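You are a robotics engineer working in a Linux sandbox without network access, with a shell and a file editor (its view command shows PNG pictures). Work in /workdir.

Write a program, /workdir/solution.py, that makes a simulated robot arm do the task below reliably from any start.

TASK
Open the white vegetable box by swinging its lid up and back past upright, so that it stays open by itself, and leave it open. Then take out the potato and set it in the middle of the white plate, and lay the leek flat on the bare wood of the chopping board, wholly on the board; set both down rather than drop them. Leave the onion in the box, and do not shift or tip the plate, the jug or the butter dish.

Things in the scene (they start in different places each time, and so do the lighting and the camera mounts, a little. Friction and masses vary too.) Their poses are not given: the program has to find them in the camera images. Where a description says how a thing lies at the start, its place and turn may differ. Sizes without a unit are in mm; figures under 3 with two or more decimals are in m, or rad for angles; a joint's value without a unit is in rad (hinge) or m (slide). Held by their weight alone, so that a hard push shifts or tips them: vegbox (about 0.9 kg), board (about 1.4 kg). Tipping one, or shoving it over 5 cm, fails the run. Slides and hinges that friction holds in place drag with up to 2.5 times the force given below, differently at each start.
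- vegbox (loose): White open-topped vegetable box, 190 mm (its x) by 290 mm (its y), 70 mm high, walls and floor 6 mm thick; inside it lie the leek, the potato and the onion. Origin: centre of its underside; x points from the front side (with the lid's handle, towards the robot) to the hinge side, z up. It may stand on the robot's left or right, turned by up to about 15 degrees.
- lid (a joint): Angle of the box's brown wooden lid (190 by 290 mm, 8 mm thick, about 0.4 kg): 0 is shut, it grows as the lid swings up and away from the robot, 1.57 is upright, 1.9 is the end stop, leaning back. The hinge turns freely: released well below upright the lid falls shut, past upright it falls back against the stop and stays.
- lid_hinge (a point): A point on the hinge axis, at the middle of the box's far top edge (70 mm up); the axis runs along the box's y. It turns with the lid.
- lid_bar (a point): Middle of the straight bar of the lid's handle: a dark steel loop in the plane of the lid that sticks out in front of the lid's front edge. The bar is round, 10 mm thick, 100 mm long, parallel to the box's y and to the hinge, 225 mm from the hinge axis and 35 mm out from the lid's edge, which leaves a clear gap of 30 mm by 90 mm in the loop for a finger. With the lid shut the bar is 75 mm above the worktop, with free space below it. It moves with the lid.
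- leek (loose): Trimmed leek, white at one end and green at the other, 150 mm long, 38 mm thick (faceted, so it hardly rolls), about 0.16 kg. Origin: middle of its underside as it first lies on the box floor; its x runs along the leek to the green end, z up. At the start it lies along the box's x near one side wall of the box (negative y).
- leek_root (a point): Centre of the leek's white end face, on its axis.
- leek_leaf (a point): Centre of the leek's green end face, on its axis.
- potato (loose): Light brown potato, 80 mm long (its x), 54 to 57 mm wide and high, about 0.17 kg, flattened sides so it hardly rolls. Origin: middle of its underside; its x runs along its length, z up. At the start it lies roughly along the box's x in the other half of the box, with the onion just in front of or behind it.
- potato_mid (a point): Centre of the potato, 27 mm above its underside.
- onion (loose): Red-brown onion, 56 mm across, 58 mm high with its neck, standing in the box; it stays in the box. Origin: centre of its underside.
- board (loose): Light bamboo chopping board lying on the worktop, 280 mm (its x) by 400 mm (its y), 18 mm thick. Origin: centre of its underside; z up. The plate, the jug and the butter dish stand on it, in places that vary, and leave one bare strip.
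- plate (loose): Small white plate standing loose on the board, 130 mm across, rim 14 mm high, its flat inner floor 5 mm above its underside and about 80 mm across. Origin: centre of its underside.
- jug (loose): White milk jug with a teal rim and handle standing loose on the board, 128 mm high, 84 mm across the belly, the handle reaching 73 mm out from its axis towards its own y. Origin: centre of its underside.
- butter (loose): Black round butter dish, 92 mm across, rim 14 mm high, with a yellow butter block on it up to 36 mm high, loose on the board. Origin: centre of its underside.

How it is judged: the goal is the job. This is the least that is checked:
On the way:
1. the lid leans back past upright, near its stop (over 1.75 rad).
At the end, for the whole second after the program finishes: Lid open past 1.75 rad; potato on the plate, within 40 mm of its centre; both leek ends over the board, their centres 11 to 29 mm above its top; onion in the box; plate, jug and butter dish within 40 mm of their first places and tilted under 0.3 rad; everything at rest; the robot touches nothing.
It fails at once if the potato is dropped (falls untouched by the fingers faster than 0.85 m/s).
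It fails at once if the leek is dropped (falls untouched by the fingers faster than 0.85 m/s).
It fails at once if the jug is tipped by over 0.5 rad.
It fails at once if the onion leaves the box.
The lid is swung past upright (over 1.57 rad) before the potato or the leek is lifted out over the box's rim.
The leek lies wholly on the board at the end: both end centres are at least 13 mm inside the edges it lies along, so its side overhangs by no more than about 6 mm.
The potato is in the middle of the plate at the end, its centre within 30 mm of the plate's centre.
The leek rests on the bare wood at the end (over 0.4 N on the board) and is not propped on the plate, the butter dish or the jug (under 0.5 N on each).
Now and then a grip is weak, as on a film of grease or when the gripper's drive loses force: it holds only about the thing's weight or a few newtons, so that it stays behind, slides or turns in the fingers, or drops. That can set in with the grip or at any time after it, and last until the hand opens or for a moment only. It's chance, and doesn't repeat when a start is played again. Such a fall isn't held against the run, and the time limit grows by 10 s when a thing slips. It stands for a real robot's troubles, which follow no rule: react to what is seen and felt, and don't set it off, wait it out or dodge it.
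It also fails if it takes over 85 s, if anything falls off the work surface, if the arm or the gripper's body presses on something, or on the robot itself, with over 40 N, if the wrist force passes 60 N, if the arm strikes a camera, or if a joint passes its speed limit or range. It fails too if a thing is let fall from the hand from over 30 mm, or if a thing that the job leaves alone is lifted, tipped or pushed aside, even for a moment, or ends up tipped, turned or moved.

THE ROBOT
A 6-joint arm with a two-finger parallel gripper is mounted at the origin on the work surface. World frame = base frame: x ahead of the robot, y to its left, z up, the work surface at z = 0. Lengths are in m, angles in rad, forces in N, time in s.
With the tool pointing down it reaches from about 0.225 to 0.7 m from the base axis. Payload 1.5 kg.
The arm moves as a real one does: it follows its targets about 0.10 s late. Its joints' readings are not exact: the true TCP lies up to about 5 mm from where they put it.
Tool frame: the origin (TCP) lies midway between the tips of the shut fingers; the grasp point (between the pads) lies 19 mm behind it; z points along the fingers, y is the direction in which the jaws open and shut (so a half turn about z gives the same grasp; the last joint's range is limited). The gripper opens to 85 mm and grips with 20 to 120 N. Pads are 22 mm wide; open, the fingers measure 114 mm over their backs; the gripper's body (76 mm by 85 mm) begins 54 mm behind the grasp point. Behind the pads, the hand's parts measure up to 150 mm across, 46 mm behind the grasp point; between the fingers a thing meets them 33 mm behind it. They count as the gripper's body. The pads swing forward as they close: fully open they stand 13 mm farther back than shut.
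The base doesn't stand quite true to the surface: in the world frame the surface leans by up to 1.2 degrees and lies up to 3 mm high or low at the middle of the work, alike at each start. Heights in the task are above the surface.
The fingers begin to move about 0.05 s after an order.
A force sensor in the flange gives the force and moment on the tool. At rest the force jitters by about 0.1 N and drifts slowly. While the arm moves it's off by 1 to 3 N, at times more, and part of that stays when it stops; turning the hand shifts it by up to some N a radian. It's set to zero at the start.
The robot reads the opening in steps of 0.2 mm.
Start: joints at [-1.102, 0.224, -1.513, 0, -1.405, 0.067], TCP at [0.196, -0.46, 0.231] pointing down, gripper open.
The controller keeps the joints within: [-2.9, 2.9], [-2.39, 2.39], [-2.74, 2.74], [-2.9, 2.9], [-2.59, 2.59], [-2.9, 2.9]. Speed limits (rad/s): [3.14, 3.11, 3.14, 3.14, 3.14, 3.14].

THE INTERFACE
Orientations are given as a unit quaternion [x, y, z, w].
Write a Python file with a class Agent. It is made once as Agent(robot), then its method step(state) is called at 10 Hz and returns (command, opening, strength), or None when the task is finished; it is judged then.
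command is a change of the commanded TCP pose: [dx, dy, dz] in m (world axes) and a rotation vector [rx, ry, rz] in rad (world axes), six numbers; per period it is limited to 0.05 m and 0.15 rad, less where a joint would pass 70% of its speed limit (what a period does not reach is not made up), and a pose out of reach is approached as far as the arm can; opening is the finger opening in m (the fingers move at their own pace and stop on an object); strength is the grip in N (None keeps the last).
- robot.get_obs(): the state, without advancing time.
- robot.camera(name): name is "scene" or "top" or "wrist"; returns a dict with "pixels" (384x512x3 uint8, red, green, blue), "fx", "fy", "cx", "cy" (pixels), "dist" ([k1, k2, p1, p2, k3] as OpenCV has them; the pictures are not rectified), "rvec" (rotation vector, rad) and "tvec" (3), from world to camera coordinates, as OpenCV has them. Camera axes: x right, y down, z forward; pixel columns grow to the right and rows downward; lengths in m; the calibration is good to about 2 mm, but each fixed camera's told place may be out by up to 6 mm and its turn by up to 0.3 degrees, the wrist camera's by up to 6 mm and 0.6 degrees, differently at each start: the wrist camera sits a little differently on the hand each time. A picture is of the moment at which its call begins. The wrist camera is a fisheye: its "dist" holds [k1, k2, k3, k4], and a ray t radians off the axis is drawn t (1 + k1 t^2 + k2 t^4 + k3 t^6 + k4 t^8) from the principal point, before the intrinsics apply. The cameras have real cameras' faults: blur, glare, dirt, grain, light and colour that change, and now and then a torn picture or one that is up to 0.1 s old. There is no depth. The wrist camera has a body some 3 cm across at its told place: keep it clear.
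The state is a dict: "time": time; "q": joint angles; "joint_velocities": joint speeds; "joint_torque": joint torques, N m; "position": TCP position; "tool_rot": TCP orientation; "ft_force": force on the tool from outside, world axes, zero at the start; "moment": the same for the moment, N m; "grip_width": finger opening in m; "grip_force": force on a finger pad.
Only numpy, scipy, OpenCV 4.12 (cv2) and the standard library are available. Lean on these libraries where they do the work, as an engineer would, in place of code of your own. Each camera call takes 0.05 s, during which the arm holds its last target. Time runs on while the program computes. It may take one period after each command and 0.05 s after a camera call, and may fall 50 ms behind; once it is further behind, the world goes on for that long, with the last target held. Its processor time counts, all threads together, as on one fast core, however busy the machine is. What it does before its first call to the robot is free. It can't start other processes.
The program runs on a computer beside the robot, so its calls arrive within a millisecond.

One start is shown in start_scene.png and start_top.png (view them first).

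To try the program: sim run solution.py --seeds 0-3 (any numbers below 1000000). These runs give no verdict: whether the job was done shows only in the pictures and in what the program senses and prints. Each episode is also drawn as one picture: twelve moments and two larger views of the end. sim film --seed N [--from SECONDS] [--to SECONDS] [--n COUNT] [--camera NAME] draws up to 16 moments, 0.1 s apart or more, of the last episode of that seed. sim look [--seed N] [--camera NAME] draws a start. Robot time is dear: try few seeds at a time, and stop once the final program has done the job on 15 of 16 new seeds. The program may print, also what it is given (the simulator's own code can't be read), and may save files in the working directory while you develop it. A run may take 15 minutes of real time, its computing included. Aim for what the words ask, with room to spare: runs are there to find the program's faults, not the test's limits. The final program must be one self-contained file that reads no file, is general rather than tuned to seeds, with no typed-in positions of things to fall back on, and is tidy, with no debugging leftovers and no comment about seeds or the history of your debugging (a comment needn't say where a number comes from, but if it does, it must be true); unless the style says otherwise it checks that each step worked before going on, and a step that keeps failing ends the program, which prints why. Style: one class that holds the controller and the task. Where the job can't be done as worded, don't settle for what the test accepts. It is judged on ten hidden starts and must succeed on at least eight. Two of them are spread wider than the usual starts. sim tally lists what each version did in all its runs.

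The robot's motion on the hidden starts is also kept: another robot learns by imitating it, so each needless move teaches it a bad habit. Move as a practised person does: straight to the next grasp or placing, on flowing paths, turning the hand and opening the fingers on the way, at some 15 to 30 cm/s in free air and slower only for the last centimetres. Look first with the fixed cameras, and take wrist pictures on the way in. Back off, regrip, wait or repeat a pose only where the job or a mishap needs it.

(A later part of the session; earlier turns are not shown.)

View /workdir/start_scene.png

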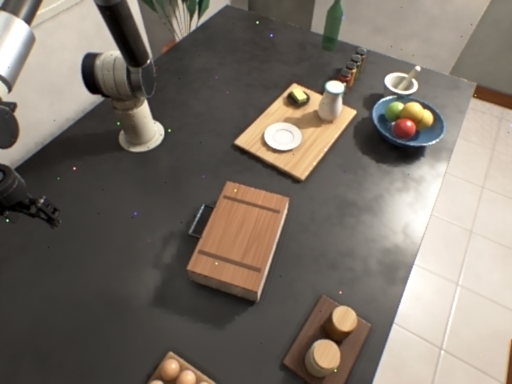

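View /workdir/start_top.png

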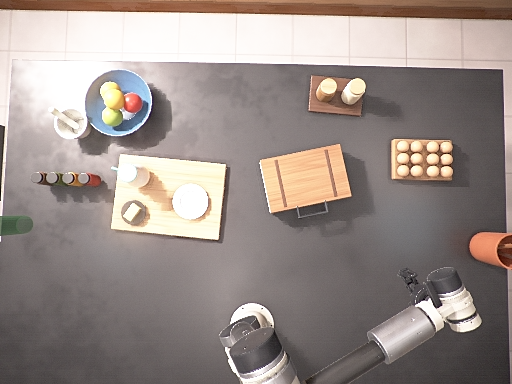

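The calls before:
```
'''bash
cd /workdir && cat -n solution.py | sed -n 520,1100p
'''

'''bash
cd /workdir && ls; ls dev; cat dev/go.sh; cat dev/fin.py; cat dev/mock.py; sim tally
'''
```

```text
   520	                if not (yield from self.find_again(name, ATTEMPTS)):
   521	                    raise RuntimeError(f"the {name} is nowhere to be seen")
   522	            if self.in_place(name):
   523	                self.report(f"the {name} is in place")
   524	                return
   525	        raise RuntimeError(f"the {name} could not be put in its place")
   526	
   527	    def pick(self, name, must_see):
   528	        offset, flip, tilt, opening = self.choose_grasp(name)
   529	
   530	        def goal():
   531	            pose = self.things[name]
   532	            return np.r_[from_frame(pose, offset), pose[3] + flip, tilt, 0]
   533	
   534	        path = self.plan(goal(), (0.11, 0.14, 0.18), opening, ignore=name)
   535	        room = self.clearance(goal()[None], opening, name)[0]
   536	        if room < -0.016 or self.strain(goal()[None])[0] > 0.025:
   537	            raise RuntimeError(f"the {name} lies where the hand cannot get at it")
   538	        poses = timed(path) if room > -0.004 else timed(path, 2 * TOUCH_SPEED, 0.06)
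   539	        return ((yield from self.follow(poses, goal, name, look_at=(0.09,), must_see=must_see, opening=opening))
   540	                and (yield from self.close_on(HOLDS[name].width, 0.008)))
   541	
   542	    def place(self, name):
   543	        """Carry what is held to its place, set it down and let go. False if it got away."""
   544	        hold = HOLDS[name]
   545	        grasp, picked = self.hand, self.things.pop(name)
   546	        in_hand = into_frame(grasp, picked[:3]) * [1, 0, 1]
   547	        spheres = np.array(hold.spheres)
   548	        local = self.turn.inv().apply(from_frame(picked, spheres[:, :3]) - grasp[:3])
   549	        self.load = np.c_[local, spheres[:, 3]]
   550	        self.loosened = False
   551	        anchor = "plate" if name == "potato" else "board"
   552	        target = self.choose_plate_pose(in_hand) if name == "potato" else self.choose_leek_pose(in_hand)
   553	        offset = target[:3] - self.things[anchor][:3]
   554	
   555	        def goal():
   556	            return np.r_[self.things[anchor][:3] + offset, target[3:]]
   557	
   558	        def held():
   559	            width, force = self.state["grip_width"], self.state["grip_force"]
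   560	            return width > hold.width - 0.005 or (width > 0.008 and force > 1.5)
   561	
   562	        def secure():
   563	            """Go on with a weak grip only when it is too late to put the load back."""
   564	            self.loosened |= self.state["grip_force"] < 0.5 * GRIP or self.state["grip_width"] < gripped - 0.001
   565	            return held() and not (self.loosened and np.linalg.norm(self.hand[:3] - grasp[:3]) < 0.055)
   566	
   567	        landed = False
   568	        for _ in range(ATTEMPTS):
   569	            gripped = self.state["grip_width"]
   570	            path = self.plan(goal(), (0.06, 0.10, 0.14, 0.18), hold.width, ignore=anchor)
   571	            way = path_length(path)
   572	            yield from self.follow(timed(path[way < way[-1] - 0.003], TOUCH_SPEED), goal, anchor,
   573	                                   look_at=(0.13, 0.05) if name == "potato" else (0.07,), keep_on=secure)
   574	            if not held():
   575	                break
   576	            if np.linalg.norm(self.hand[:2] - goal()[:2]) < 0.012:
   577	                landed = yield from self.touch_down(goal(), held)
   578	                break
   579	            if self.loosened and np.linalg.norm(self.hand[:2] - grasp[:2]) < 0.012:
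   580	                self.report(f"the grip on the {name} is weak; gripping it afresh")
   581	                if not (yield from self.regrip(grasp, hold.width, held)):
   582	                    break
   583	            else:                      # it caught on something or slid: either way it hangs lower
   584	                self.load = np.vstack([self.load, self.load + [0, 0, 0.025, 0]])
   585	                yield from self.rise(0.04)
   586	        else:
   587	            raise RuntimeError(f"the {name} cannot be carried to its place")
   588	        self.load = np.zeros((0, 4))
   589	        self.loosened = False
   590	        self.things[name] = np.r_[from_frame(self.hand, in_hand)[:2], self.support(self.hand),
   591	                                  self.hand[3] + np.pi * np.round((picked[3] - grasp[3]) / np.pi)]
   592	        self.opening = hold.width + RELEASE
   593	        yield from self.hold(2)
   594	        return landed
   595	
   596	    def regrip(self, grasp, width, held):
   597	        """Put the load back where it was taken, open the fingers and shut them again."""
   598	        yield from self.touch_down(grasp, held)
   599	        if not held():
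   600	            return False
   601	        self.opening = width + 0.012
   602	        self.loosened = False
   603	        yield from self.hold(1)
   604	        yield from self.follow(timed(rounded([self.hand, grasp])))
   605	        return (yield from self.close_on(width, 0.008))
   606	
   607	    def touch_down(self, goal, held):
   608	        """Lower the load until it is felt to rest. A load that meets something early has turned
   609	        or slid in the fingers, and is pressed a little to let it settle."""
   610	        free = np.min(self.forces, 0)[2] if self.push() > 5 else np.median(self.forces, 0)[2]
   611	        while held() and self.hand[2] > goal[2] - 0.006:
   612	            early = self.hand[2] > goal[2] + 0.005
   613	            if self.forces[-1][2] - free > (12 if early else 2.5):
   614	                yield self.command(np.r_[self.hand[:2], self.tcp()[0][2], self.hand[3:]])
   615	                return self.hand[2] < goal[2] + 0.015
   616	            yield self.command(shifted(self.hand, [0, 0, -TOUCH_SPEED * PERIOD * (2 if early else 1)]))
   617	        return False
   618	
   619	    def confirm(self, name):
   620	        """See where a thing that was set down now lies. The leek comes last and is too long to
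   621	        be seen from close by, so the hand first lifts clear of it."""
   622	        if name == "leek":
   623	            yield from self.rise(0.11)
   624	        for _ in range(2):
   625	            view = self.picture("wrist")
   626	            self.sight("plate" if name == "potato" else "board", view)
   627	            if self.sight(name, view):
   628	                return
   629	        if not (yield from self.find_again(name, attempts=1)):
   630	            self.report(f"the {name} was felt to land, but cannot be made out")
   631	
   632	    def in_place(self, name):
   633	        pose = self.things[name]
   634	        if name == "potato":
   635	            return np.linalg.norm(pose[:2] - self.things["plate"][:2]) < 0.018
   636	        edge, gap = self.leek_margins(pose[None, :3], pose[3])
   637	        return edge[0] > 0 and gap[0] > 0
   638	
   639	    def find_again(self, name, attempts):
   640	        """Rise, and look for a thing that is no longer where it was thought to be."""
   641	        self.opening = max(self.opening, HOLDS[name].width + 0.014)
   642	        yield from self.hold(2)
   643	        last = self.things.pop(name)
   644	        for attempt in range(attempts):
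   645	            yield from self.go_to_viewpoint(last, attempt)
   646	            view = self.picture("wrist", frames=2)
   647	            places = level_grid(last, 0.18 + 0.06 * attempt, 0.004, 0.01)
   648	            barred = self.distance(places + [0, 0, 0.036]) < 0.008
   649	            pose, match = search(name, [view], places, YAWS[name], barred)
   650	            pose[2] = self.support(pose)
   651	            pose, share = refine(name, view, pose, (0.010, 0.010, 0, 0.15))
   652	            if match > 0.3 and share > 0.55:
   653	                self.things[name] = pose
   654	                return True
   655	        self.things[name] = last
   656	        return False
   657	
   658	    def go_to_viewpoint(self, pose, attempt):
   659	        """Bring the wrist camera over a place; later attempts look from further back and aside."""
   660	        bearing = np.arctan2(pose[1], pose[0])
   661	        back, aside, height = ((0.03, 0, 0.17), (0.13, 0, 0.25), (0.10, 0.12, 0.25), (0.10, -0.12, 0.25))[attempt]
   662	        heading = bearing + np.clip(self.hand[3] - bearing, -0.6, 0.6)
   663	        views = np.array([np.r_[from_frame(np.r_[pose[:2], 0, bearing], [-back - extra, aside, height + rise]),
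   664	                                heading, 0.1, 0] for extra in (0, 0.04, 0.08, 0.12) for rise in (0, 0.04)])
   665	        cost = self.awkwardness(views, self.opening) + 0.05 * np.linalg.norm(views[:, :3] - views[0, :3], axis=1)
   666	        yield from self.follow(timed(self.plan(views[cost.argmin()], (0,)), 0.08))
   667	        yield from self.hold(2)
   668	
   669	    # ------------------------------------------------------------ choosing poses and paths
   670	
   671	    def inset(self, name, points):
   672	        """How far points lie inside the edges of the box or the board."""
   673	        half = BOX_HALF if name == "box" else BOARD_HALF
   674	        return np.min(half - np.abs(into_frame(self.things[name], points)[..., :2]), -1)
   675	
   676	    def support(self, pose):
   677	        """The height of what lies beneath a place."""
   678	        if self.inset("box", pose[:3]) > 0:
   679	            return WALL
   680	        if np.linalg.norm((pose[:3] - self.things["plate"][:3])[:2]) < 0.055:
   681	            return BOARD_TOP + PLATE_FLOOR
   682	        return BOARD_TOP if self.inset("board", pose[:3]) > 0 else 0.0
   683	
   684	    def distance(self, points, ignore=None):
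   685	        """Distance from points to the nearest thing that must not be touched."""
   686	        things = {name: pose for name, pose in self.things.items() if name != ignore}
   687	        posts = [(name, x, radius, top) for name, x, radius, top in (
   688	            ("plate", 0, 0.065, 0.014), ("butter", 0, 0.046, 0.016), ("butter", 0, 0.034, 0.036),
   689	            ("jug", 0, 0.042, 0.128), ("jug", 0.058, 0.018, 0.128), ("onion", 0, 0.028, 0.058),
   690	            ("potato", -0.012, 0.028, 0.055), ("potato", 0.012, 0.028, 0.055),
   691	            *(("leek", x, 0.021, 0.038) for x in (-0.056, -0.028, 0, 0.028, 0.056))) if name in things]
   692	        nearest = np.full(points.shape[:-1], np.inf)
   693	
   694	        def include(*outside):
   695	            beyond = np.sqrt(sum(np.maximum(part, 0) ** 2 for part in outside))
   696	            np.minimum(nearest, beyond + np.minimum(np.max(outside, 0), 0), out=nearest)
   697	
   698	        for name, x, radius, top in posts:
   699	            px, py, pz, yaw = things[name]
   700	            include(np.hypot(points[..., 0] - px - x * np.cos(yaw), points[..., 1] - py - x * np.sin(yaw)) - radius,
   701	                    points[..., 2] - pz - top)
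   702	        x, y, z = np.moveaxis(into_frame(things["box"], points), -1, 0)
   703	        include(np.abs(np.maximum(np.abs(x) - BOX_HALF[0], np.abs(y) - BOX_HALF[1]) + WALL / 2) - WALL / 2,
   704	                z - BOX_HEIGHT)
   705	        angle = LID_STOP if self.lid_open else 0
   706	        x, z = x - BOX_HALF[0], z - BOX_HEIGHT
   707	        out, up = z * np.sin(angle) - x * np.cos(angle), z * np.cos(angle) + x * np.sin(angle)
   708	        for length, half_width in ((2 * BOX_HALF[0], BOX_HALF[1]), (BAR_RADIUS + 0.005, 0.055)):
   709	            include(np.abs(out - length / 2) - length / 2, np.abs(y) - half_width, np.abs(up - 0.005) - 0.005)
   710	        return nearest
   711	
   712	    def clearance(self, hands, opening, ignore=None):
   713	        """For each hand pose, the least gap that the hand and its load leave."""
   714	        spheres = np.vstack([hand_spheres(opening), self.load])
   715	        centres = hands[:, None, :3] + spheres[:, :3] @ hand_turn(hands).as_matrix().transpose(0, 2, 1)
   716	        return np.min(self.distance(centres, ignore) - spheres[:, 3], 1)
   717	
   718	    @staticmethod
   719	    def strain(hands):
   720	        """For each hand pose, how far (as a length) it lies outside the arm's easy range."""
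   721	        wrist = hands[:, :3] - hand_turn(hands).apply([0, 0, HAND_LENGTH]) - SHOULDER
   722	        twist = np.arctan2(wrist[:, 1], wrist[:, 0]) - hands[:, 3] - hands[:, 5]
   723	        return (np.maximum(np.linalg.norm(wrist, axis=1) - WRIST_REACH, 0)
   724	                + np.maximum(0.19 - np.hypot(wrist[:, 0], wrist[:, 1]), 0)
   725	                + 0.3 * np.maximum(np.abs(twist) - 2.4, 0))
   726	
   727	    def awkwardness(self, hands, opening, ignore=None, margin=MARGIN):
   728	        """The cost of going to each pose: lack of room there and just above, and the turn needed."""
   729	        above = shifted(hands, [0, 0, 0.05])
   730	        room = np.minimum(self.clearance(hands, opening, ignore), self.clearance(above, opening, ignore))
   731	        return (np.maximum(margin - room, 0) + 3 * self.strain(above)
   732	                + 0.004 * np.abs(hands[:, 3] - self.hand[3]))
   733	
   734	    def choose_grasp(self, name):
   735	        """The offset from a thing's underside, the half turn, the tilt and the opening that grip it best."""
   736	        hold, pose = HOLDS[name], self.things[name]
   737	        flips = np.pi * (np.round((self.hand[3] - pose[3]) / np.pi) + np.arange(-1, 2))
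   738	        slide, aside, flip, tilt = np.array(list(product(
   739	            hold.slides, (0, -0.006, 0.006), flips, (0.1, 0.2, 0.3, 0.4)))).T
   740	        options = []
   741	        for opening in hold.opening - np.array([0, 0.005, 0.010]):
   742	            # A fingertip that comes down on the board, beside a thing on the worktop, stops above it.
   743	            offsets = np.c_[slide, aside, 0 * slide]
   744	            tips = from_frame(pose, offsets[:, None] + slab((0.013, opening / 2 + 0.016), 0, 0))
   745	            raised = (self.inset("board", tips).max(1) > 0) & (pose[2] == 0)
   746	            offsets[:, 2] = np.where(raised, BOARD_TOP + 0.004, hold.height)
   747	            hands = np.c_[from_frame(pose, offsets), pose[3] + flip, tilt, 0 * tilt]
   748	            camera = hands[:, :3] + hand_turn(hands).apply(CAMERA)
   749	            cost = (self.awkwardness(hands, opening, name, margin=0.008) + 0.015 * raised
   750	                    + np.maximum(0.045 - self.distance(camera, name), 0) + 0.01 * tilt + 0.3 * np.abs(slide)
   751	                    + 0.4 * (np.abs(aside) + (hold.opening - opening) / 2)
   752	                    + (np.abs(aside) + hold.width / 2 + 0.004 > opening / 2))
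   753	            best = cost.argmin()
   754	            options.append((cost[best], offsets[best], flip[best], tilt[best], opening))
   755	        return min(options, key=lambda option: option[0])[1:]
   756	
   757	    def holding_at(self, centre, heading, in_hand):
   758	        """The hand pose, tilted as now, that brings the held thing's underside to a place."""
   759	        return np.r_[centre - yaw_matrix(heading) @ in_hand, heading, self.hand[4:]]
   760	
   761	    def choose_plate_pose(self, in_hand):
   762	        centre = self.things["plate"][:3] + [0, 0, PLATE_FLOOR]
   763	        hands = np.array([self.holding_at(centre, self.hand[3] + turn, in_hand) for turn in np.arange(-3, 3.01, 0.1)])
   764	        return hands[np.argmin(self.awkwardness(hands, HOLDS["potato"].width + RELEASE, "plate", margin=0.03))]
   765	
   766	    def leek_margins(self, centres, yaw):
   767	        """How far a leek at each centre would lie inside the board's edges, and from the things on it."""
   768	        turn = yaw_matrix(yaw).T
   769	        corners = slab((0.075, 0.019), 0, 0)[::2] @ turn
   770	        axis = np.array([(x, 0, 0.008) for x in np.linspace(-0.06, 0.06, 5)]) @ turn
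   771	        return (self.inset("board", centres[:, None] + corners).min(1),
   772	                self.distance(centres[:, None] + axis, "leek").min(1) - 0.021)
   773	
   774	    def choose_leek_pose(self, in_hand):
   775	        """The place on the board that leaves most room round the leek and the hand."""
   776	        board = self.things["board"]
   777	        centres = from_frame(board, level_grid((0, 0), BOARD_HALF - 0.028, 0.007, BOARD_TOP).reshape(-1, 3))
   778	        hands, gaps = [], []
   779	        for yaw in board[3] + np.arange(-np.pi / 2, np.pi / 2, np.pi / 16):
   780	            gap = np.minimum(*self.leek_margins(centres, yaw))
   781	            ranked = np.argsort(-gap)[:max(np.sum(gap > 0.004), 1)]
   782	            spread = np.unique((np.linspace(0, 1, 18) ** 2 * (len(ranked) - 1)).astype(int))
   783	            for i, flip in product(ranked[spread], (0, -np.pi * np.sign(yaw - self.hand[3]))):
   784	                hands.append(self.holding_at(centres[i], yaw + flip, in_hand))
   785	                gaps.append(gap[i])
   786	        hands, gaps = np.array(hands), np.array(gaps)
   787	        cost = self.awkwardness(hands, HOLDS["leek"].width + RELEASE, margin=0.02)
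   788	        best = np.argmin(cost - np.minimum(gaps, 0.02) - 0.5 * np.minimum(gaps, 0.035))
   789	        if gaps[best] < 0.002:
   790	            raise RuntimeError("there is no bare place on the board for the leek")
   791	        return hands[best]
   792	
   793	    def plan(self, goal, approaches, opening=None, ignore=None):
   794	        """The shortest of a few rounded paths that leaves along the fingers or straight up,
   795	        comes down onto the goal and keeps clear of things on the way."""
   796	        start = self.hand
   797	        opening = self.opening if opening is None else opening
   798	        if self.lid_open and abs(start[5]) > 1.5:      # still on the bar
   799	            exits = [[drawn_back(start, 0.045)]]
   800	        else:
   801	            exits = [[shifted(start, [0, 0, height - start[2]])]
   802	                     for height in (0.09, 0.125, 0.16, 0.20) if height > start[2] + 0.02]
   803	            if start[2] > 0.085:
   804	                exits.append([])
   805	        routes = []
   806	        for leave, approach, detour in product(exits, approaches, (0, 0.07, 0.14)):
   807	            above = drawn_back(goal, approach) if goal[5] else shifted(goal, [0, 0, approach])
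   808	            middle = ((leave[0] if leave else start) + above) / 2
   809	            middle[:2] *= 1 - detour / np.linalg.norm(middle[:2])
   810	            route = np.array([start, *leave, *([middle] if detour else []), above, goal])
   811	            route = route[np.r_[True, np.diff(path_length(route)) > 1e-4]]
   812	            routes.append((path_length(route)[-1], route))
   813	        best_path, best = None, np.inf
   814	        for length, route in sorted(routes, key=lambda entry: entry[0]):
   815	            if length > best:
   816	                break
   817	            path = rounded(route)
   818	            probes = path[::4]
   819	            # Near its ends a path cannot be asked for more room than the ends themselves have.
   820	            room = self.clearance(np.vstack([probes, goal]), opening, ignore)
   821	            wanted = np.minimum(MARGIN, np.minimum(
   822	                max(room[0], 0.004) + 0.3 * np.linalg.norm(probes[:, :2] - start[:2], axis=1),
   823	                max(room[-1], 0.004) + 0.3 * np.linalg.norm(probes[:, :2] - goal[:2], axis=1)))
   824	            cost = length + 10 * np.sum(np.maximum(wanted - room[:-1], 0) + self.strain(probes))
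   825	            if cost < best:
   826	                best_path, best = path, cost
   827	        return best_path
   828	
   829	    # ------------------------------------------------------------ moving
   830	
   831	    def command(self, hand):
   832	        turn = hand_turn(hand)
   833	        change = np.r_[SURFACE_TURN.apply(hand[:3] - self.hand[:3]),
   834	                       SURFACE_TURN.apply((turn * self.turn.inv()).as_rotvec())]
   835	        self.hand, self.turn = hand, turn
   836	        return change, self.opening, GRIP
   837	
   838	    def hold(self, periods):
   839	        for _ in range(periods):
   840	            yield self.command(self.hand)
   841	
   842	    def rise(self, height):
   843	        yield from self.follow(timed(rounded([self.hand, shifted(self.hand, [0, 0, height])]), 0.08))
   844	
   845	    def push(self):
   846	        """The sudden part of the force on the tool; the sensor's bias wanders too much for more."""
   847	        return np.linalg.norm(self.forces[-1] - np.median(self.forces, 0))
   848	
   849	    def follow(self, poses, goal=None, watch=None, look_at=(), must_see=False, opening=None, keep_on=None):
   850	        """Run along timed poses. The thing to `watch` is looked for as the way left falls below each
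   851	        of `look_at`, until it is seen, and what that changes in `goal()` is blended in. The fingers
   852	        go to `opening` once under way. Stops and returns False on a bump, if a thing that must be
   853	        seen is not, or when `keep_on()` says no."""
   854	        poses = np.vstack([self.hand, poses])
   855	        way, ticks = path_length(poses), np.arange(len(poses))
   856	        planned = goal() if goal else None
   857	        correction, last, tick = np.zeros(6), np.zeros(6), 0.0
   858	        while tick < ticks[-1]:
   859	            gone = np.interp(tick, ticks, way)
   860	            left = way[-1] - gone
   861	            if gone < 0.025:           # what pressed on the hand before it set off is no bump
   862	                self.forces = self.forces[-1:]
   863	            if self.push() > (10 if left > 0.06 else 6):
   864	                self.report("bumped into something")
   865	                yield self.command(self.hand - 1.3 * last)
   866	                return False
   867	            go_on = keep_on is None or keep_on()
   868	            if go_on and look_at and left < look_at[0] and gone > 0.01:
   869	                seen = self.glance(watch)
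   870	                look_at = () if seen else look_at[1:]
   871	                go_on = seen or look_at or not must_see
   872	            if not go_on:
   873	                for share in (0.5, 0.15):
   874	                    yield self.command(self.hand + share * last)
   875	                return False
   876	            if opening is not None and gone > 0.05:
   877	                self.opening = opening
   878	            if goal:
   879	                correction += 0.45 * (goal() - planned - correction)
   880	            tick += 1
   881	            if self.loosened:          # the load may have slid down, and would land early
   882	                tick = min(tick, np.interp(gone + PERIOD * (0.022 + 4 * max(left - 0.025, 0)), way, ticks))
   883	            hand = resample(poses, ticks, [tick])[0] + correction
   884	            last = hand - self.hand
   885	            yield self.command(hand)
   886	        return True
   887	
   888	    def close_on(self, width, tolerance):
   889	        """Shut the fingers; tell whether they then firmly grip something of the right width.
   890	        A grip that is there but feels weak is taken afresh."""
   891	        for attempt in range(ATTEMPTS - 1):
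   892	            if attempt:
   893	                self.report("the grip is weak; gripping afresh")
   894	                self.opening = width + 0.012
   895	                yield from self.hold(2)
   896	            self.opening = 0.0
   897	            for _ in range(6):
   898	                before = self.state["grip_width"]
   899	                yield from self.hold(1)
   900	                firm = self.state["grip_force"] > 0.5 * GRIP
   901	                if firm and abs(self.state["grip_width"] - before) < 0.002:
   902	                    break
   903	            if abs(self.state["grip_width"] - width) > tolerance:
   904	                return False
   905	            if firm:
   906	                return True
   907	        return False
   908	
   909	    # ------------------------------------------------------------ sensing
   910	
   911	    def tcp(self):
   912	        """The measured place and turn of the tool."""
   913	        back = SURFACE_TURN.inv()
   914	        return (back.apply(self.state["position"] - SURFACE_ORIGIN),
   915	                back * Rotation.from_quat(self.state["tool_rot"]))
   916	
   917	    def picture(self, camera, frames=1):
   918	        """Take a picture: white-balanced log colours, the camera's pose, and a mask of the hand."""
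   919	        shots = [self.robot.camera(camera) for _ in range(frames)]
   920	        shot = shots[0]
   921	        pixels = cv2.GaussianBlur(np.mean([s["pixels"] for s in shots], 0, dtype=np.float32), (0, 0), 0.7)
   922	        colour = cv2.log(pixels + 0.12 * float(pixels[::8, ::8].mean()) + 2)
   923	        middle = colour[60:320:4, 100:410:4].reshape(-1, 3)
   924	        colour -= np.median(middle - middle.mean(1, keepdims=True), axis=0)
   925	        turn = cv2.Rodrigues(np.asarray(shot["rvec"], float))[0]
   926	        view = SimpleNamespace(
   927	            colour=colour, clear=np.ones(colour.shape[:2], np.uint8), fisheye=camera == "wrist",
   928	            matrix=np.array([[shot["fx"], 0, shot["cx"]], [0, shot["fy"], shot["cy"]], [0, 0, 1]]),
   929	            dist=np.asarray(shot["dist"], float), turn=turn @ SURFACE_TURN.as_matrix(),
   930	            shift=shot["tvec"] + turn @ SURFACE_ORIGIN)
   931	        if view.fisheye and self.on_hand is not None:
   932	            view.shift = view.shift - self.on_hand.turn @ self.mount
   933	            self.mask_hand(view)
   934	        return view
   935	
   936	    def mask_hand(self, view):
   937	        half = self.state["grip_width"] / 2
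   938	        side = np.array([(-0.020, max(half - 0.020, 0), -0.040), (-0.011, max(half - 0.003, 0), -0.028),
   939	                         (0.012, max(half - 0.003, 0), -0.002), (0.012, half + 0.016, -0.002),
   940	                         (0.015, half + 0.036, -0.048), (0.015, 0.078, -0.112)])
   941	        outlines = [np.vstack([side, (side * [1, -1, 1])[::-1]])]
   942	        outlines += [sphere[:3] + ring(sphere[3] + 0.004, 0, 12) for sphere in self.load]
   943	        outlines = [np.int32(project(self.on_hand, outline - self.mount)) for outline in outlines]
   944	        for outline in outlines:
   945	            cv2.fillPoly(view.clear, [outline], 0)
   946	        view.clear[outlines[0][:, 1].max() - 15:] = 0
   947	
   948	    def calibrate_wrist(self):
   949	        """Find how the wrist camera sits on the hand from where it sees the open fingers."""
   950	        place, turn = self.tcp()
   951	        for attempt in range(ATTEMPTS):
   952	            view = self.picture("wrist", frames=1 + attempt)
   953	            view.shift = view.shift + view.turn @ place
   954	            view.turn = view.turn @ turn.as_matrix()
   955	            pose, share = align(view, *finger_edges(), np.zeros(4), (0.008, 0.008, 0.007, 0),
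   956	                                lambda r, g, b: -(r + g + b) / 3, 0.08)
   957	            if share > 0.6:
   958	                self.mount = -pose[:3]
   959	                break
   960	        else:
   961	            self.report("cannot make out the fingers; taking the wrist camera's place as told")
   962	        self.on_hand = view
   963	
   964	    def sight(self, name, view):
   965	        """Update a thing's pose from a wrist picture, if it fits. Its height is known, so a misfit
   966	        in height (a late picture of a moving hand) is taken out along the fingers."""
   967	        before = self.things[name]
   968	        pose, share = refine(name, view, before, DOUBT[name])
   969	        if share < 0.55:
   970	            return False
   971	        fingers = self.turn.apply([0, 0, 1])
   972	        pose[:3] -= fingers * (pose[2] - before[2]) / fingers[2]
   973	        if name in BOARD_THINGS:       # the fixed cameras' error is much the same for all of these
   974	            for other in BOARD_THINGS:
   975	                self.things[other] = self.things[other] + (pose - before) * [1, 1, 0, 0]
   976	        else:
   977	            self.things[name] = pose
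   978	        return True
   979	
   980	    def glance(self, name):
   981	        """Sight a thing on the move. A misfit or a jump may be the picture's fault, so it gets a second one."""
   982	        before = self.things[name]
   983	        seen = self.sight(name, self.picture("wrist"))
   984	        if not seen or np.linalg.norm(self.things[name][:2] - before[:2]) > 0.005:
   985	            seen |= self.sight(name, self.picture("wrist"))
   986	        return seen
   987	
   988	    def find_tableware(self, views):
   989	        """Find the plate, the butter dish and the jug on the board; return how well each matched."""
   990	        places = level_grid(self.things["board"], (0.16, 0.21), 0.003, BOARD_TOP)
   991	        inset = self.inset("board", places)
   992	        room = np.full(places.shape[:2], np.inf)
   993	        matches = {}
   994	        for name, radius in (("plate", 0.065), ("jug", 0.042), ("butter", 0.046)):
   995	            barred = (inset < 0.5 * radius) | (room < radius - 0.01)
   996	            self.things[name], matches[name] = (search_jug(views, places, barred) if name == "jug"
   997	                                                else search(name, views, places, [0], barred))
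   998	            room = np.minimum(room, np.linalg.norm(places - self.things[name][:3], axis=-1) - radius)
   999	        return matches
```

```text
data
dev
pics
solution.py
start_scene.png
start_top.png
an.py
bias.py
drop.py
drop2.py
fin.py
go.sh
grab.py
kin.py
logged.py
mock.py
p1.py
p2.py
p3.py
p4.py
p5.py
run.sh
stage1.py
t1.py
t2.py
t3.py
t4.py
touch.py
u.py
wrap.py
#!/bin/bash
cd /workdir; cat solution.py dev/wrap.py $2 > dev/logged.py; dev/run.sh dev/logged.py $1 | grep -v -e '^ *ID' -e printed: | sed 's/(forces smoothed.*limit)//'
from an import *
o=[]
for s in sys.argv[1:]:
    log,ims,LG,things,view,a=views(s);a.things=things;a.lid_open=True
    txt=' '.join('%s%s%.2f'%(n[:2],'?' if kind=='search' else ':',q) for kind,n,k,p0,p,q,_ in LG if ims[k][0]=='wrist')
    try: e,g=a.leek_margins(things['leek'][None,:3],things['leek'][3]);m='pot %.0f edge %.0f gap %.0f'%(1e3*np.linalg.norm(things['potato'][:2]-things['plate'][:2]),e[0]*1e3,g[0]*1e3)
    except Exception as ex: m='-'
    Q=np.array([l[0]['q'] for l in log]);err=np.linalg.norm(log[-1][0]['position']-S.SURFACE_TURN.apply(log[-1][2][:3])-S.SURFACE_ORIGIN)
    print(s,m,'q6max %.1f drift %.1f'%(abs(Q[:,5]).max(),err*1e3),'|',txt)
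    w=[k for k in range(len(ims)) if ims[k][0]=='wrist'][-1]
    v=view(len(ims)-1);u=S.project(v,((things['box'][:3]+things['board'][:3])/2)[None])[0].astype(int)
    im=np.pad(ims[-1][2]['pixels'],((100,100),(100,100),(0,0)))[u[1]+100-125:u[1]+100+125,u[0]+100-125:u[0]+100+125]
    im=np.hstack([up(im,1.34)[:335],up(ims[w][2]['pixels'][20:300,90:420],1.2)[:335,:340]]).copy();cv2.putText(im,s,(5,20),0,.7,(255,0,0),2);o.append(im)
mont(o,3,'a')
"""Offline: run the task on wide synthetic layouts with perfect sensing and exact kinematics."""
from u import *
import solution as S, io, contextlib
from scipy.spatial.transform import Rotation as Rot
def Rz(a): c,s=np.cos(a),np.sin(a);return np.array([[c,-s,0],[s,c,0],[0,0,1]])
def Ry(a): c,s=np.cos(a),np.sin(a);return np.array([[c,0,s],[0,1,0],[-s,0,c]])
def fk(q):
    a=Rz(q[0])@Ry(q[1]);b=a@Ry(-q[2]);c=b@Rz(q[3]);d=c@Ry(-q[4])
    return np.array([0,0,.2616])+a@[0,.0126,.3574]+b@[0,0,.4255]+c@[0,-.0459,0]+d@[0,0,.3083],d@Rz(q[5]+np.pi)
def ik(q,p,R):
    for _ in range(8):
        def e(q): a,b=fk(q);return np.r_[a-p,cv2.Rodrigues(b@R.T)[0].ravel()]
        r=e(q)
        if abs(r).max()<2e-5: break
        J=np.stack([(e(q+d*1e-4)-r)/1e-4 for d in np.eye(6)],1);q=q-np.linalg.solve(J.T@J+1e-6*np.eye(6),J.T@r)
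    return q,abs(r).max()
def one(seed):
    rng=np.random.default_rng(seed);U=rng.uniform
    while 1:
        sd=rng.choice([-1,1]);box=np.array([U(.40,.66),sd*U(.08,.40),0,U(-.36,.36)]);board=np.array([U(.40,.64),-sd*U(.08,.38),0,U(-.16,.16)])
        if abs(box[1]-board[1])>.385 and np.hypot(*box[:2])<.71: break
    while 1:
        P=[np.array([U(-1,1)*(.14-r-.005),U(-1,1)*(.2-r-.005),.018]) for r in(.065,.046,.042)];r=(.065,.046,.055)
        if all(np.linalg.norm(P[i]-P[j])>r[i]+r[j]+.025 for i in range(3) for j in range(i)) and np.hypot(*S.from_frame(board,P[0])[:2])<.71: break
    T={'box':box,'board':board}
    for n,p in zip(('plate','butter','jug'),P): T[n]=np.r_[S.from_frame(board,p),1.57+U(-.5,.5)]
    f=rng.choice([-1,1]);V={n:np.r_[S.from_frame(box,p),box[3]+U(-.15,.15)*k] for n,p,k in(('potato',[f*.042,U(.04,.07),.006],1),('onion',[-f*.045,U(.04,.07),.006],0),('leek',[U(-.008,.008),U(-.078,-.062),.006],.4))}
    class A(S.Agent):
        low=1
        def survey(s):
            p,s.turn=s.tcp();x=s.turn.apply([1,0,0]);s.hand=np.r_[p,0,0,np.arctan2(x[1],x[0])];s.things=T;return;yield
        def find_vegetables(s): s.things.update(V);return True;yield
        def picture(s,*a,**k): return None
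        def sight(s,*a): return True
        def close_on(s,w,t): s.w=w;s.opening=0;yield from s.hold(1);return True
        def touch_down(s,*a): return True;yield
        def plan(s,goal,ap,opening=None,ignore=None):
            p=super().plan(goal,ap,opening,ignore);c=s.clearance(p,opening or s.opening,ignore)
            far=np.minimum(np.linalg.norm(p[:,:2]-p[0,:2],axis=1),np.linalg.norm(p[:,:2]-p[-1,:2],axis=1))>.03
            s.cl.append((c[far].min() if far.any() else 1,c[-1]));return p
    a=A(None);a.cl=[];a.w=.085;q=np.array([-1.102,.224,-1.513,0,-1.405,.067]);p,R=fk(q);Q=[q];err=0;out=io.StringIO()
    with contextlib.redirect_stdout(out):
      for k in range(800):
        c=a.step(dict(time=k/10,position=p,tool_rot=Rot.from_matrix(R).as_quat(),ft_force=np.zeros(3),grip_width=a.opening or a.w,grip_force=22))
        if c is None: break
        p=p+c[0][:3];R=Rot.from_rotvec(c[0][3:]).as_matrix()@R;q,e=ik(q,p,R);err=max(err,e);Q.append(q)
    Q=np.array(Q);cl=np.array(a.cl)
    return seed,box.round(2),'done' in out.getvalue() or out.getvalue().splitlines()[-1],k/10,err,(abs(Q).max(0)/[2.9,2.39,2.74,2.9,2.59,2.9]).max(),abs(np.diff(Q,axis=0)).max()/.22,abs(Q[:,4]).min(),cl[:,0].min(),cl[:,1].round(3)
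if __name__=='__main__':
    from multiprocessing import Pool
    R=Pool(4).map(one,range(int(sys.argv[1])))
    for r in R:
        if r[2] is not True or r[4]>1e-3 or r[5]>.93 or r[6]>.9 or r[8]<.011 or r[9][2::2].min()<.011: print(*[round(x,3) if isinstance(x,float) else x for x in r])
    M=np.array([r[3:9] for r in R]);print('time err limit speed q5 clear',M.max(0),M.min(0))
version 1, dev/grab.py: 4 runs, on seeds 0-3; peak wrist force 0 N, highest fall 0 mm, largest shift of a thing to be left alone 0 mm
version 2, dev/grab.py: 56 runs, on seeds 0-55; peak wrist force 0 N, highest fall 0 mm, largest shift of a thing to be left alone 0 mm
version 3, dev/kin.py: 1 runs, on seeds 0; peak wrist force 1 N, highest fall 0 mm, largest shift of a thing to be left alone 0 mm
version 4, dev/stage1.py: 2 runs, on seeds 0-1; peak wrist force 49 N, highest fall 0 mm, largest shift of a thing to be left alone 0 mm
version 5, dev/touch.py: 2 runs, on seeds 2,6; peak wrist force 43 N, highest fall 0 mm, largest shift of a thing to be left alone 0 mm
version 6, dev/logged.py: 3 runs, on seeds 1-3; peak wrist force 18 N, highest fall 0 mm, largest shift of a thing to be left alone 1 mm
version 7, dev/logged.py: 2 runs, on seeds 4-5; peak wrist force 30 N, highest fall 122 mm, largest shift of a thing to be left alone 0 mm
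version 8, dev/logged.py: 8 runs, on seeds 6-13; peak wrist force 18 N, highest fall 0 mm, largest shift of a thing to be left alone 1 mm
version 9, dev/logged.py: 4 runs, on seeds 0,15,17,21; peak wrist force 19 N, highest fall 73 mm, largest shift of a thing to be left alone 0 mm
The program as it stands hasn't run.
```

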